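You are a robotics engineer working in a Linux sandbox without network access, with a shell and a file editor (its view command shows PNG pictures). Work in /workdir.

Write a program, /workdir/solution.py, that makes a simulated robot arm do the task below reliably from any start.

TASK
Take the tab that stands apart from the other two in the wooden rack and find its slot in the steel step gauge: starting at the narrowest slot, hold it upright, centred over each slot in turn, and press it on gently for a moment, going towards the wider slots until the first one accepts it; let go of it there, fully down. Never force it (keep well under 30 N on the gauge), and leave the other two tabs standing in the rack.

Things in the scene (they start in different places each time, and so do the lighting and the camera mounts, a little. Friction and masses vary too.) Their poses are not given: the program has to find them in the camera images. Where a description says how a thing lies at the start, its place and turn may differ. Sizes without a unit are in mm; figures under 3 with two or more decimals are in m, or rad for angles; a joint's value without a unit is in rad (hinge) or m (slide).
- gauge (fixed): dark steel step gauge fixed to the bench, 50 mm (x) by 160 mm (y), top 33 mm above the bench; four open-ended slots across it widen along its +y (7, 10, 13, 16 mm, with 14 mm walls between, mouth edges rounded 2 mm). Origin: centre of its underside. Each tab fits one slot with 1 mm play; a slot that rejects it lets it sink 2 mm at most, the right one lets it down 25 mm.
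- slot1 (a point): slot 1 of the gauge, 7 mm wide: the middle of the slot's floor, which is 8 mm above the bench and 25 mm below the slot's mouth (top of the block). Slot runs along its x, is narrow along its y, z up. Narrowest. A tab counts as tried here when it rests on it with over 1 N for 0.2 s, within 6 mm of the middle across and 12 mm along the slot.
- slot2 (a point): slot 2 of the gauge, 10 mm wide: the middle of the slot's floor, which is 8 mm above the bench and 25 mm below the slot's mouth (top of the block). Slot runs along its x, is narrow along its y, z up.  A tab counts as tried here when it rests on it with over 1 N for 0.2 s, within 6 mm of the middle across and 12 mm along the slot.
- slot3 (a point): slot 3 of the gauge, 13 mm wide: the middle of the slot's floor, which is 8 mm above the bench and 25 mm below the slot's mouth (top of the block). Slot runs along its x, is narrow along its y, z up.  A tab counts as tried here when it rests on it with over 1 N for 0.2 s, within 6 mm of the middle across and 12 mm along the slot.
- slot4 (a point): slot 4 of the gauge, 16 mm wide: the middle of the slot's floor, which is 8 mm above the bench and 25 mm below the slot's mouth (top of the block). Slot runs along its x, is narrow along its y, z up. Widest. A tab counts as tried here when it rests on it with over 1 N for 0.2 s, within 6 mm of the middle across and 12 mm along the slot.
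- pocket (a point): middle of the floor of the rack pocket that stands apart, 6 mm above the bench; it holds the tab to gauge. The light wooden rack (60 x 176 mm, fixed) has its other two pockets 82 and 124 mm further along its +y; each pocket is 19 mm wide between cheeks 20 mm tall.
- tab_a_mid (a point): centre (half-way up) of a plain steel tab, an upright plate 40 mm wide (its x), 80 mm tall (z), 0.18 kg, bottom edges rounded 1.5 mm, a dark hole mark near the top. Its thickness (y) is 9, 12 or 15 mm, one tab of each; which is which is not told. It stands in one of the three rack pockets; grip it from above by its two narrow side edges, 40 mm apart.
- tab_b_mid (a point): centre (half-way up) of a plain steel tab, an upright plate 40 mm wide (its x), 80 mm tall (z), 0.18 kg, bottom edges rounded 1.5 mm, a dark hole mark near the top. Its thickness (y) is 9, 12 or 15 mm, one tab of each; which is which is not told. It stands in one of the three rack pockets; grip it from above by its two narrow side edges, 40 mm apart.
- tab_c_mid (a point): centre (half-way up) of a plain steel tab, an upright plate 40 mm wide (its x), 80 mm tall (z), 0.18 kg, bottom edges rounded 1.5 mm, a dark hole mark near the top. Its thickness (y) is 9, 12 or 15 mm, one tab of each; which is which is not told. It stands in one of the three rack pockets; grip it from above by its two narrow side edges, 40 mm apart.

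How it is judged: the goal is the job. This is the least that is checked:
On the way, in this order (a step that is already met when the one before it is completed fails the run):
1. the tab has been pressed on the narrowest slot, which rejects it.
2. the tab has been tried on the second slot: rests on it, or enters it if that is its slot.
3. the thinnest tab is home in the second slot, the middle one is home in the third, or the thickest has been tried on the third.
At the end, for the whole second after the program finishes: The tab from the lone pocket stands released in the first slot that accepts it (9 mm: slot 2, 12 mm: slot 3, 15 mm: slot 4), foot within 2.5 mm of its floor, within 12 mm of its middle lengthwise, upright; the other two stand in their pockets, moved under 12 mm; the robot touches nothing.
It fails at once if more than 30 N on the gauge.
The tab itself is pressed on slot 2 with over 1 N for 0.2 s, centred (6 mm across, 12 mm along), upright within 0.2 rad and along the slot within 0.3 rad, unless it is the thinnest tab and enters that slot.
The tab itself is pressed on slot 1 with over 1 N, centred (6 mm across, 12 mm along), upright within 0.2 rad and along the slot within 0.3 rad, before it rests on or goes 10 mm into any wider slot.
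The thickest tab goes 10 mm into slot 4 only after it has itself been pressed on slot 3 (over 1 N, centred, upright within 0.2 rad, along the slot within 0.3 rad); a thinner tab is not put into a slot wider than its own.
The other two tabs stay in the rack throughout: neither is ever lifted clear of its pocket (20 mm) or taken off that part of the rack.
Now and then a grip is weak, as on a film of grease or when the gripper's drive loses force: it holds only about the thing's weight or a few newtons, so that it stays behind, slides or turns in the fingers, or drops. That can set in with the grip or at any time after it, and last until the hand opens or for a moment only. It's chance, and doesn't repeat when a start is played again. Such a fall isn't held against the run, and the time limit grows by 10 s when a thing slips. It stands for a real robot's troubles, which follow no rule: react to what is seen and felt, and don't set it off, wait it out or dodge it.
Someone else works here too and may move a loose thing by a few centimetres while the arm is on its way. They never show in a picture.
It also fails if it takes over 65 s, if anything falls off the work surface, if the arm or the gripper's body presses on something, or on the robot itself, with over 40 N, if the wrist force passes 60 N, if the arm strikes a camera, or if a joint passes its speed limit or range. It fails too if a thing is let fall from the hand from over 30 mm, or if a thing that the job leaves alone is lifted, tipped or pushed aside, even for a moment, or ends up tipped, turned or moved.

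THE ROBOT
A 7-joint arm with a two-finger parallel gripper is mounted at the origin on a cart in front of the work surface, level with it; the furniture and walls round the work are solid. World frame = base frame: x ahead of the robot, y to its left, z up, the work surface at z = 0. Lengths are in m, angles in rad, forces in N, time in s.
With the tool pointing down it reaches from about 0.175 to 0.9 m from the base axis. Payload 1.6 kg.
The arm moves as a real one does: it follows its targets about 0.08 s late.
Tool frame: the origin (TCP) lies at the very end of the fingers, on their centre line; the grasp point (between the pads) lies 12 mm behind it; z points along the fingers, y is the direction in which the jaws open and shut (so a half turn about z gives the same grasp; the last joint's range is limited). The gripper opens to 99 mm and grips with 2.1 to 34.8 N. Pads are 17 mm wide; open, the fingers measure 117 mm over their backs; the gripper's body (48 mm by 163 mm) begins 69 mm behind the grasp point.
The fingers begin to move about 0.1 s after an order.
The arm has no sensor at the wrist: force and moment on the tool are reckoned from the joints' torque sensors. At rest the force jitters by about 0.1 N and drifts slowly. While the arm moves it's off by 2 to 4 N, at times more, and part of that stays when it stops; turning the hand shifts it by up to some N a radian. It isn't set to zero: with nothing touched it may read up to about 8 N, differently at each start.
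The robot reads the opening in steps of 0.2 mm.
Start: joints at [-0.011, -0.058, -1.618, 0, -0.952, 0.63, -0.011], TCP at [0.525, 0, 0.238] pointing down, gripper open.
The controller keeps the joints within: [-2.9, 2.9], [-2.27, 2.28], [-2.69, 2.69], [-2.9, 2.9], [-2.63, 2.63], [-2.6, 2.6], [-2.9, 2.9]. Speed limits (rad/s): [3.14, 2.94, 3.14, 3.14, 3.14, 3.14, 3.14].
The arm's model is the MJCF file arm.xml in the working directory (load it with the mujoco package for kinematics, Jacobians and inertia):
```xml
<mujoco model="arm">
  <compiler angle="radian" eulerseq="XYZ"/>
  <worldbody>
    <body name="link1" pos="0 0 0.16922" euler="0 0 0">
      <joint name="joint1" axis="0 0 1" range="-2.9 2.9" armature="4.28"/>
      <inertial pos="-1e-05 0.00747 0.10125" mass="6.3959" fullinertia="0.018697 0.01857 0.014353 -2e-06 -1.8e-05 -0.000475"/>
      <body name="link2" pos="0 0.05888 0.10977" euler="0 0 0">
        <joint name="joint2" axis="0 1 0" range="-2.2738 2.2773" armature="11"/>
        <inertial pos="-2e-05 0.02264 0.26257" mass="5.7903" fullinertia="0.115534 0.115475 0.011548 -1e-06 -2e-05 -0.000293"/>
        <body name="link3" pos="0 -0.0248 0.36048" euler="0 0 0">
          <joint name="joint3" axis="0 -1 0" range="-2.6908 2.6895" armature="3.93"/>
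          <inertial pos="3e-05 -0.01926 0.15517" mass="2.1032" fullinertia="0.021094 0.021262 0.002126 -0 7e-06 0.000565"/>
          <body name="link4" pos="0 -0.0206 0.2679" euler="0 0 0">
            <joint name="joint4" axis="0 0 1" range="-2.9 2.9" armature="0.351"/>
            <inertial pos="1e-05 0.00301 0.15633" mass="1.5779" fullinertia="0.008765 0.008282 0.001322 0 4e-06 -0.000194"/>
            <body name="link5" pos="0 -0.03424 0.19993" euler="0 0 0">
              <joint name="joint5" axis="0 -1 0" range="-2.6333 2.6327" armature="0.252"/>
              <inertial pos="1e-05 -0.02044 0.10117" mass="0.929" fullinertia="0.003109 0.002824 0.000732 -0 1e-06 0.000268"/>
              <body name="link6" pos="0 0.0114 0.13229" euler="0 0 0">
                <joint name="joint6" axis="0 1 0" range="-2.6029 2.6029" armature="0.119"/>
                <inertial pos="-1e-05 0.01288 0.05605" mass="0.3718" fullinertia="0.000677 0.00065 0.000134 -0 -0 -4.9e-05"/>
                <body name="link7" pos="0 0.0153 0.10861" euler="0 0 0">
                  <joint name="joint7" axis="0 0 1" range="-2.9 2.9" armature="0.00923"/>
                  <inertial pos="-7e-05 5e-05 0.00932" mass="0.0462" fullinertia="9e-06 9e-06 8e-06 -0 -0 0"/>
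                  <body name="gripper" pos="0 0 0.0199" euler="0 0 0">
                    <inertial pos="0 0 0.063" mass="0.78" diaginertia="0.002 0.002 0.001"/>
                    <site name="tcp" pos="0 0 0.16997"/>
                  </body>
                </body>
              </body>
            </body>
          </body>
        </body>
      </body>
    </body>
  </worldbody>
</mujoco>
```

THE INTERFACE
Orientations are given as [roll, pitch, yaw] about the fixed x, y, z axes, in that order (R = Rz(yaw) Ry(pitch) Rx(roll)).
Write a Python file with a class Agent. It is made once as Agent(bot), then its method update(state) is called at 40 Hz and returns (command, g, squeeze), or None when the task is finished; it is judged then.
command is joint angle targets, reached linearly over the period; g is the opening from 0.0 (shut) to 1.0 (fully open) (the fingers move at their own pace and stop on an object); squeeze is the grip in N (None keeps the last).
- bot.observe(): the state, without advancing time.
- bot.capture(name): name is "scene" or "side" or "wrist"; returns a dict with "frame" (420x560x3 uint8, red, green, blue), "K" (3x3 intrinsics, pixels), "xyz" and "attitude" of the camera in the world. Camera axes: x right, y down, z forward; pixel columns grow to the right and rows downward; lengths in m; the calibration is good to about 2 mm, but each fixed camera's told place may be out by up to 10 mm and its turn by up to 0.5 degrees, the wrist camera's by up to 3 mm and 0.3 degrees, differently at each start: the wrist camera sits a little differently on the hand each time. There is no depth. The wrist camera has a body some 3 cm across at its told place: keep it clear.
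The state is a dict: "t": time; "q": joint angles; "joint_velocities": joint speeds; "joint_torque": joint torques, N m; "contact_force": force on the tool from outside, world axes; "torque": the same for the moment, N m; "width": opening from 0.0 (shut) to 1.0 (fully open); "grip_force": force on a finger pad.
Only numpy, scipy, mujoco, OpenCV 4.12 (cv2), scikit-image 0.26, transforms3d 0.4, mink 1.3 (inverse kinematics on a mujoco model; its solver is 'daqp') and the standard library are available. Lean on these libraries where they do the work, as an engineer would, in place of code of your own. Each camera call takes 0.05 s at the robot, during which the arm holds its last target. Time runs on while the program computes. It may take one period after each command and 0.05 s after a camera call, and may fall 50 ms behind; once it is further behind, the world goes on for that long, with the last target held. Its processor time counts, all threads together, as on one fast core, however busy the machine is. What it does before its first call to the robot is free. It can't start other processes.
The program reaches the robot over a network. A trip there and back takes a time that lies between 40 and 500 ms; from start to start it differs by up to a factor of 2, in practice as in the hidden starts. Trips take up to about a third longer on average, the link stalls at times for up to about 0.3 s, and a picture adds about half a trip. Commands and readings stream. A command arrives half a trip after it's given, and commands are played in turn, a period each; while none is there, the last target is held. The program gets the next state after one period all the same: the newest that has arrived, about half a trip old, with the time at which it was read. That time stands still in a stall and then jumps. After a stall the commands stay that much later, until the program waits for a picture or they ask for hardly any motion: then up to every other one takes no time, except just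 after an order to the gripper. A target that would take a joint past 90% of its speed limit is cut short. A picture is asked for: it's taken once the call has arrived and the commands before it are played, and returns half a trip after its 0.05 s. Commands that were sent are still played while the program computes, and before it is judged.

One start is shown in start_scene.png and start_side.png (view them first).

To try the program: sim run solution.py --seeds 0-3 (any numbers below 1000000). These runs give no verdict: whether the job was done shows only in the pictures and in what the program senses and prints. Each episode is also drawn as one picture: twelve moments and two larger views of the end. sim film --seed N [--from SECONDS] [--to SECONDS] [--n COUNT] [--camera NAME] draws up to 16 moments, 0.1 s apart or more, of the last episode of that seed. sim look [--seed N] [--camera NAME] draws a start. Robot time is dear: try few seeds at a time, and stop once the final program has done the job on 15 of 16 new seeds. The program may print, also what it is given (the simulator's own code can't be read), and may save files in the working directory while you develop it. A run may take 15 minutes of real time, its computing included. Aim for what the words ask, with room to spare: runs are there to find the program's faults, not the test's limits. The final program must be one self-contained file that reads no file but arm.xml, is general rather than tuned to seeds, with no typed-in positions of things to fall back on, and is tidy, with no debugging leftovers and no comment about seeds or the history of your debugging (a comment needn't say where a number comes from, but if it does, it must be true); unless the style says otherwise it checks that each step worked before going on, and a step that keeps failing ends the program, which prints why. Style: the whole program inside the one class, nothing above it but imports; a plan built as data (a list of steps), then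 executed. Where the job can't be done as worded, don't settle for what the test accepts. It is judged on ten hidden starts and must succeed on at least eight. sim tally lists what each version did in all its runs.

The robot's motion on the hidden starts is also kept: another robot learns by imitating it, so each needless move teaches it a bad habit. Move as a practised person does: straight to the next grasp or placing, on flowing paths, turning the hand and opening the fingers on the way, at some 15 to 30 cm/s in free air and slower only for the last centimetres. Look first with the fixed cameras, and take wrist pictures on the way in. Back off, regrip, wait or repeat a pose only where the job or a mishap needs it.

View /workdir/start_scene.png

View /workdir/start_side.png

```bash
cd /workdir; ls -la; sim --help; cat arm.xml | head -5; nproc
```

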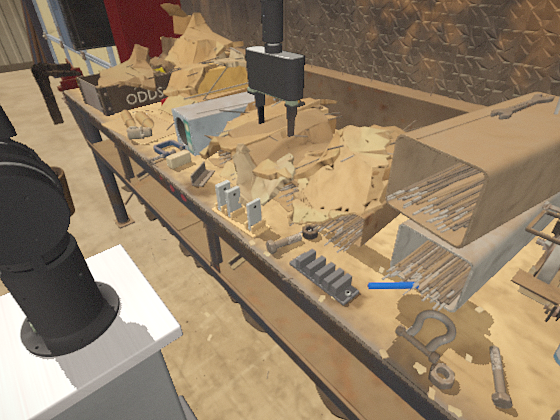

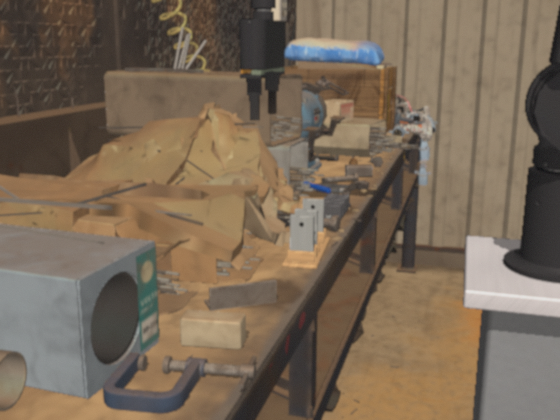

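```text
total 748
drwxr-xr-x  3 agent agent   4096 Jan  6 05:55 .
drwxr-xr-x 23 root  root    4096 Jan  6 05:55 ..
-rw-r--r--  1 agent agent   2408 Jan  1  1970 arm.xml
drwxr-xr-x  2 agent agent   4096 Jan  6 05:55 pics
-rw-r--r--  1 agent agent 434437 Jan  1  1970 start_scene.png
-rw-r--r--  1 agent agent 307777 Jan  1  1970 start_side.png
usage: sim [-h] {run,look,film,tally} ...

positional arguments:
  {run,look,film,tally}

options:
  -h, --help            show this help message and exit
<mujoco model="arm">
  <compiler angle="radian" eulerseq="XYZ"/>
  <worldbody>
    <body name="link1" pos="0 0 0.16922" euler="0 0 0">
      <joint name="joint1" axis="0 0 1" range="-2.9 2.9" armature="4.28"/>
4
```

```bash
cd /workdir; for c in run look film tally; do sim $c --help; done; ls pics; for s in 1 2 3; do sim look --seed $s; done; sim look --seed 1 --camera wrist; ls pics
```

```text
usage: sim run [-h] [--seeds SEEDS] [--film] program

positional arguments:
  program

options:
  -h, --help     show this help message and exit
  --seeds SEEDS
  --film
usage: sim look [-h] [--seed SEED] [--camera CAMERA]

options:
  -h, --help       show this help message and exit
  --seed SEED
  --camera CAMERA
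usage: sim film [-h] [--seed SEED] [--from START] [--to STOP] [--n N]
                [--camera CAMERA]

options:
  -h, --help       show this help message and exit
  --seed SEED
  --from START
  --to STOP
  --n N
  --camera CAMERA
usage: sim tally [-h] [program]

positional arguments:
  program

options:
  -h, --help  show this help message and exit
picture: /workdir/pics/look_1.png
picture: /workdir/pics/look_2.png
picture: /workdir/pics/look_3.png
picture: /workdir/pics/look_4.png
look_1.png
look_2.png
look_3.png
look_4.png
```

View /workdir/pics/look_1.png

View /workdir/pics/look_2.png

View /workdir/pics/look_3.png

View /workdir/pics/look_4.png

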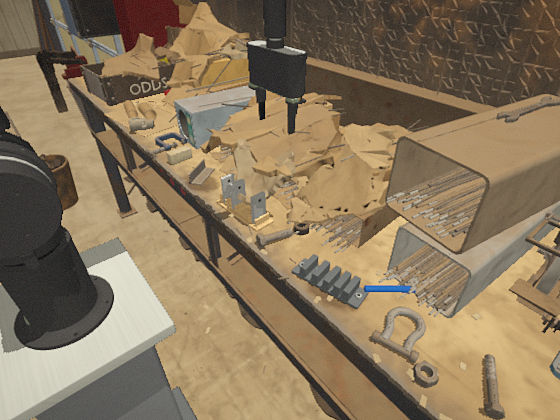

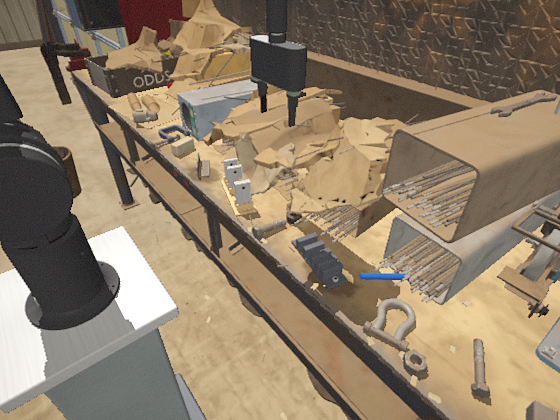

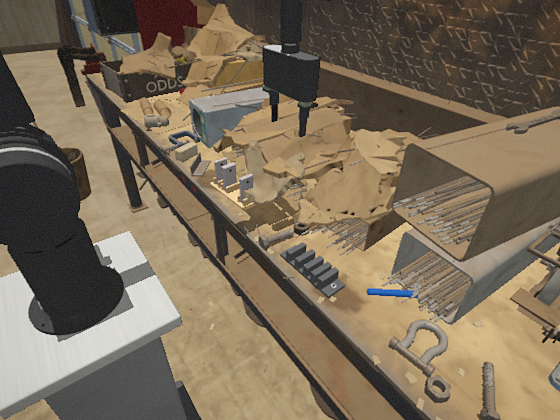

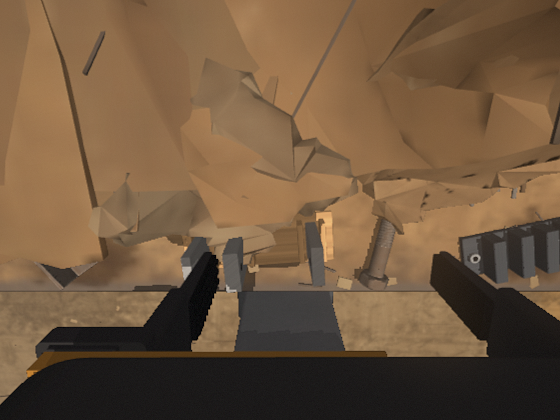

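```bash
cd /workdir; mkdir -p data; cat > probe0.py <<'E'
import numpy as np, pickle, os, time, mujoco
class Agent:
    def __init__(s,bot):
        s.bot=bot; s.n=0
    def update(s,st):
        d={'st':st}
        for c in ('scene','side','wrist'):
            d[c]=s.bot.capture(c); print(c,s.bot.observe()['t'],d[c]['xyz'],d[c]['attitude'],np.array(d[c]['K']).ravel(), d[c].keys())
        print(st)
        k=len(os.listdir('data'))
        pickle.dump(d,open(f'data/s{time.time():.3f}.pkl','wb'))
        return None
E
time sim run probe0.py --seeds 0-5; ls data
```

```text
seed 0: ran (1.79 s)
  peaks (forces smoothed over 0.04 s; joint_speed as a share of its limit): {'wrist_N': 0.01, 'joint_speed': 0.0}
  printed:
    scene 0.1333 [ 0.04236623 -0.61873968  0.55676991] [-2.20649413  0.02985174 -0.68332009] [345.50910527   0.         280.8139106    0.         345.50910527
     207.81709469   0.           0.           1.        ] dict_keys(['frame', 'K', 'xyz', 'attitude'])
    side 0.2917 [0.15722701 1.17780393 0.36384632] [-1.80577246  0.01183737 -2.90583319] [661.81022314   0.         291.29310778   0.         661.81022314
     209.907771     0.           0.           1.        ] dict_keys(['frame', 'K', 'xyz', 'attitude'])
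    wrist 0.4583 [0.59582053 0.02307622 0.38790227] [ 2.87681399e+00  1.04946509e-03 -1.57083121e+00] [347.73206922   0.         280.8581681    0.         347.73206922
     204.19690235   0.           0.           1.        ] dict_keys(['frame', 'K', 'xyz', 'attitude'])
    {'t': 0.0, 'q': array([-1.13130535e-02, -5.75975002e-02, -1.61769361e+00,  6.73851190e-05,
           -9.51950620e-01,  6.29774210e-01, -1.12755023e-02]), 'joint_velocities': array([-0.00268627, -0.00109349, -0.00274499, -0.00020115,  0.00231474,
            0.00435112,  0.00040252]), 'joint_torque': array([ -0.94227401, -21.7043655 ,  22.93602518,  -1.33426218,
             0.88782879,   0.59128142,   0.13001544]), 'contact_force': array([ 1.89792344,  1.54384957, -2.45173475]), 'torque': array([ 0.37592564, -0.35685901,  0.06558008]), 'grip_force': 0.0, 'width': 0.9998385794995964}
seed 1: ran (1.96 s)
  peaks (forces smoothed over 0.04 s; joint_speed as a share of its limit): {'wrist_N': 0.01, 'joint_speed': 0.0}
  printed:
    scene 0.1667 [ 0.06026779 -0.59918646  0.55560821] [-2.20013692  0.00339838 -0.68097263] [345.50910527   0.         280.8139106    0.         345.50910527
     207.81709469   0.           0.           1.        ] dict_keys(['frame', 'K', 'xyz', 'attitude'])
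    side 0.3833 [0.1749209  1.18237973 0.38752959] [-1.82538859  0.00636187 -2.92461929] [661.81022314   0.         291.29310778   0.         661.81022314
     209.907771     0.           0.           1.        ] dict_keys(['frame', 'K', 'xyz', 'attitude'])
    wrist 0.6 [0.59582093 0.0230777  0.38790564] [ 2.87681559e+00  1.04931204e-03 -1.57083102e+00] [347.73206922   0.         280.8581681    0.         347.73206922
     204.19690235   0.           0.           1.        ] dict_keys(['frame', 'K', 'xyz', 'attitude'])
    {'t': 0.0, 'q': array([-1.12972225e-02, -5.75829919e-02, -1.61771569e+00,  5.16270708e-05,
           -9.51946148e-01,  6.29816084e-01, -1.13067935e-02]), 'joint_velocities': array([-0.00229734, -0.00010572,  0.00232946,  0.00209979,  0.0026486 ,
            0.00233223,  0.00116452]), 'joint_torque': array([  1.26014611, -20.72518333,  22.80895046,   0.30304786,
             1.63111363,   0.02879556,   0.30577074]), 'contact_force': array([-0.35136653, -2.97189104, -0.672687  ]), 'torque': array([-0.08915008, -0.05225634,  0.24807708]), 'grip_force': 0.0, 'width': 0.9998385794995964}
seed 2: ran (1.85 s)
  peaks (forces smoothed over 0.04 s; joint_speed as a share of its limit): {'wrist_N': 0.01, 'joint_speed': 0.0}
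  printed:
    scene 0.1417 [ 0.03641948 -0.61581674  0.5613962 ] [-2.21238675e+00 -1.20462382e-03 -6.73601679e-01] [345.50910527   0.         280.8139106    0.         345.50910527
     207.81709469   0.           0.           1.        ] dict_keys(['frame', 'K', 'xyz', 'attitude'])
    side 0.325 [0.18110658 1.17979127 0.38332414] [-1.816277    0.02715912 -2.90454788] [661.81022314   0.         291.29310778   0.         661.81022314
     209.907771     0.           0.           1.        ] dict_keys(['frame', 'K', 'xyz', 'attitude'])
    wrist 0.5083 [0.5958177  0.02308328 0.38790573] [ 2.87681433e+00  1.04942588e-03 -1.57083096e+00] [347.73206922   0.         280.8581681    0.         347.73206922
     204.19690235   0.           0.           1.        ] dict_keys(['frame', 'K', 'xyz', 'attitude'])
    {'t': 0.0, 'q': array([-1.12759140e-02, -5.75824500e-02, -1.61770550e+00,  6.59088332e-05,
           -9.51963372e-01,  6.29828785e-01, -1.12962430e-02]), 'joint_velocities': array([ 0.00163146,  0.00095548,  0.00105169, -0.00214018,  0.00232027,
            0.00097511,  0.00034235]), 'joint_torque': array([-1.30106720e-01, -2.18223859e+01,  2.37283987e+01, -4.10839704e-01,
            1.75152586e+00, -2.74378656e-02,  2.36446839e-03]), 'contact_force': array([-0.16071298,  0.10086865, -2.5032278 ]), 'torque': array([-0.19431208,  0.01621245,  0.01064951]), 'grip_force': 0.0, 'width': 0.9998385794995964}
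seed 3: ran (1.81 s)
  peaks (forces smoothed over 0.04 s; joint_speed as a share of its limit): {'wrist_N': 0.01, 'joint_speed': 0.0}
  printed:
    scene 0.125 [ 0.047274   -0.60323723  0.56594977] [-2.20268377 -0.0234923  -0.63483202] [345.50910527   0.         280.8139106    0.         345.50910527
     207.81709469   0.           0.           1.        ] dict_keys(['frame', 'K', 'xyz', 'attitude'])
    side 0.3 [0.15675168 1.17912063 0.38071921] [-1.8173113  -0.02695735 -2.88467429] [661.81022314   0.         291.29310778   0.         661.81022314
     209.907771     0.           0.           1.        ] dict_keys(['frame', 'K', 'xyz', 'attitude'])
    wrist 0.4667 [0.59581984 0.02307848 0.38790388] [ 2.87681380e+00  1.04949655e-03 -1.57083121e+00] [347.73206922   0.         280.8581681    0.         347.73206922
     204.19690235   0.           0.           1.        ] dict_keys(['frame', 'K', 'xyz', 'attitude'])
    {'t': 0.0, 'q': array([-1.12912682e-02, -5.75852985e-02, -1.61772132e+00,  6.41097494e-05,
           -9.51924841e-01,  6.29807743e-01, -1.12912511e-02]), 'joint_velocities': array([ 2.43119611e-04,  1.48040984e-03, -1.06712521e-03, -1.52090861e-03,
            1.03167957e-03, -1.30498273e-03, -4.49575599e-06]), 'joint_torque': array([ -0.46632708, -19.57410863,  20.96783704,  -0.92555764,
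             1.07895254,   0.18424581,   0.02393745]), 'contact_force': array([1.18477804, 0.98911759, 2.05191407]), 'torque': array([ 0.07834423,  0.00387976, -0.05450392]), 'grip_force': 0.0, 'width': 0.9998385794995964}
seed 4: ran (1.76 s)
  peaks (forces smoothed over 0.04 s; joint_speed as a share of its limit): {'wrist_N': 0.01, 'joint_speed': 0.0}
  printed:
    scene 0.1167 [ 0.05333474 -0.59364     0.58084209] [-2.24224236e+00 -1.86061540e-03 -6.81662885e-01] [345.50910527   0.         280.8139106    0.         345.50910527
     207.81709469   0.           0.           1.        ] dict_keys(['frame', 'K', 'xyz', 'attitude'])
    side 0.275 [0.16375321 1.18227292 0.38820331] [-1.81307436 -0.02759745 -2.88773318] [661.81022314   0.         291.29310778   0.         661.81022314
     209.907771     0.           0.           1.        ] dict_keys(['frame', 'K', 'xyz', 'attitude'])
    wrist 0.425 [0.59582156 0.02307639 0.38790454] [ 2.87681321e+00  1.04927316e-03 -1.57083127e+00] [347.73206922   0.         280.8581681    0.         347.73206922
     204.19690235   0.           0.           1.        ] dict_keys(['frame', 'K', 'xyz', 'attitude'])
    {'t': 0.0, 'q': array([-1.12934917e-02, -5.75823254e-02, -1.61770997e+00,  7.68036455e-05,
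           -9.51942846e-01,  6.29806663e-01, -1.13256053e-02]), 'joint_velocities': array([-7.95542199e-04, -1.17306372e-03, -1.76330250e-03,  4.26132052e-04,
            2.05176923e-03, -2.19445510e-04, -1.13918797e-05]), 'joint_torque': array([  0.53499229, -21.07311185,  24.30221381,  -0.03179007,
             3.14001111,  -1.08307491,   0.05132223]), 'contact_force': array([-4.07578291, -1.24500794, -0.71316981]), 'torque': array([-0.20466284,  0.64742815,  0.08734085]), 'grip_force': 0.0, 'width': 0.9998385794995964}
seed 5: ran (1.97 s)
  peaks (forces smoothed over 0.04 s; joint_speed as a share of its limit): {'wrist_N': 0.01, 'joint_speed': 0.0}
  printed:
    scene 0.1667 [ 0.05117777 -0.58855138  0.55637273] [-2.18071698  0.01138081 -0.70253338] [345.50910527   0.         280.8139106    0.         345.50910527
     207.81709469   0.           0.           1.        ] dict_keys(['frame', 'K', 'xyz', 'attitude'])
    side 0.3917 [0.18367609 1.17179363 0.37562935] [-1.8216444   0.02272623 -2.92210742] [661.81022314   0.         291.29310778   0.         661.81022314
     209.907771     0.           0.           1.        ] dict_keys(['frame', 'K', 'xyz', 'attitude'])
    wrist 0.6083 [0.59581774 0.02308252 0.38790515] [ 2.87681569e+00  1.04969986e-03 -1.57083126e+00] [347.73206922   0.         280.8581681    0.         347.73206922
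     204.19690235   0.           0.           1.        ] dict_keys(['frame', 'K', 'xyz', 'attitude'])
    {'t': 0.0, 'q': array([-1.12900755e-02, -5.75991117e-02, -1.61771409e+00,  3.99677267e-05,
           -9.51939839e-01,  6.29786771e-01, -1.13304001e-02]), 'joint_velocities': array([-0.0013311 , -0.00234962,  0.00026656, -0.00024261,  0.00220406,
           -0.0030412 , -0.00155347]), 'joint_torque': array([  1.0364785 , -21.07135069,  23.06296206,   0.05867994,
             1.8590334 ,  -0.3059549 ,  -0.17534769]), 'contact_force': array([-0.52194328, -1.49742483, -0.60925757]), 'torque': array([-0.35803351,  0.2336022 , -0.26009429]), 'grip_force': 0.0, 'width': 0.9998385794995964}
6 run
s1799215012.314.pkl
s1799215012.959.pkl
s1799215013.463.pkl
s1799215013.727.pkl
s1799215023.254.pkl
s1799215023.330.pkl

real	0m20.847s
user	0m0.064s
sys	0m0.017s
```

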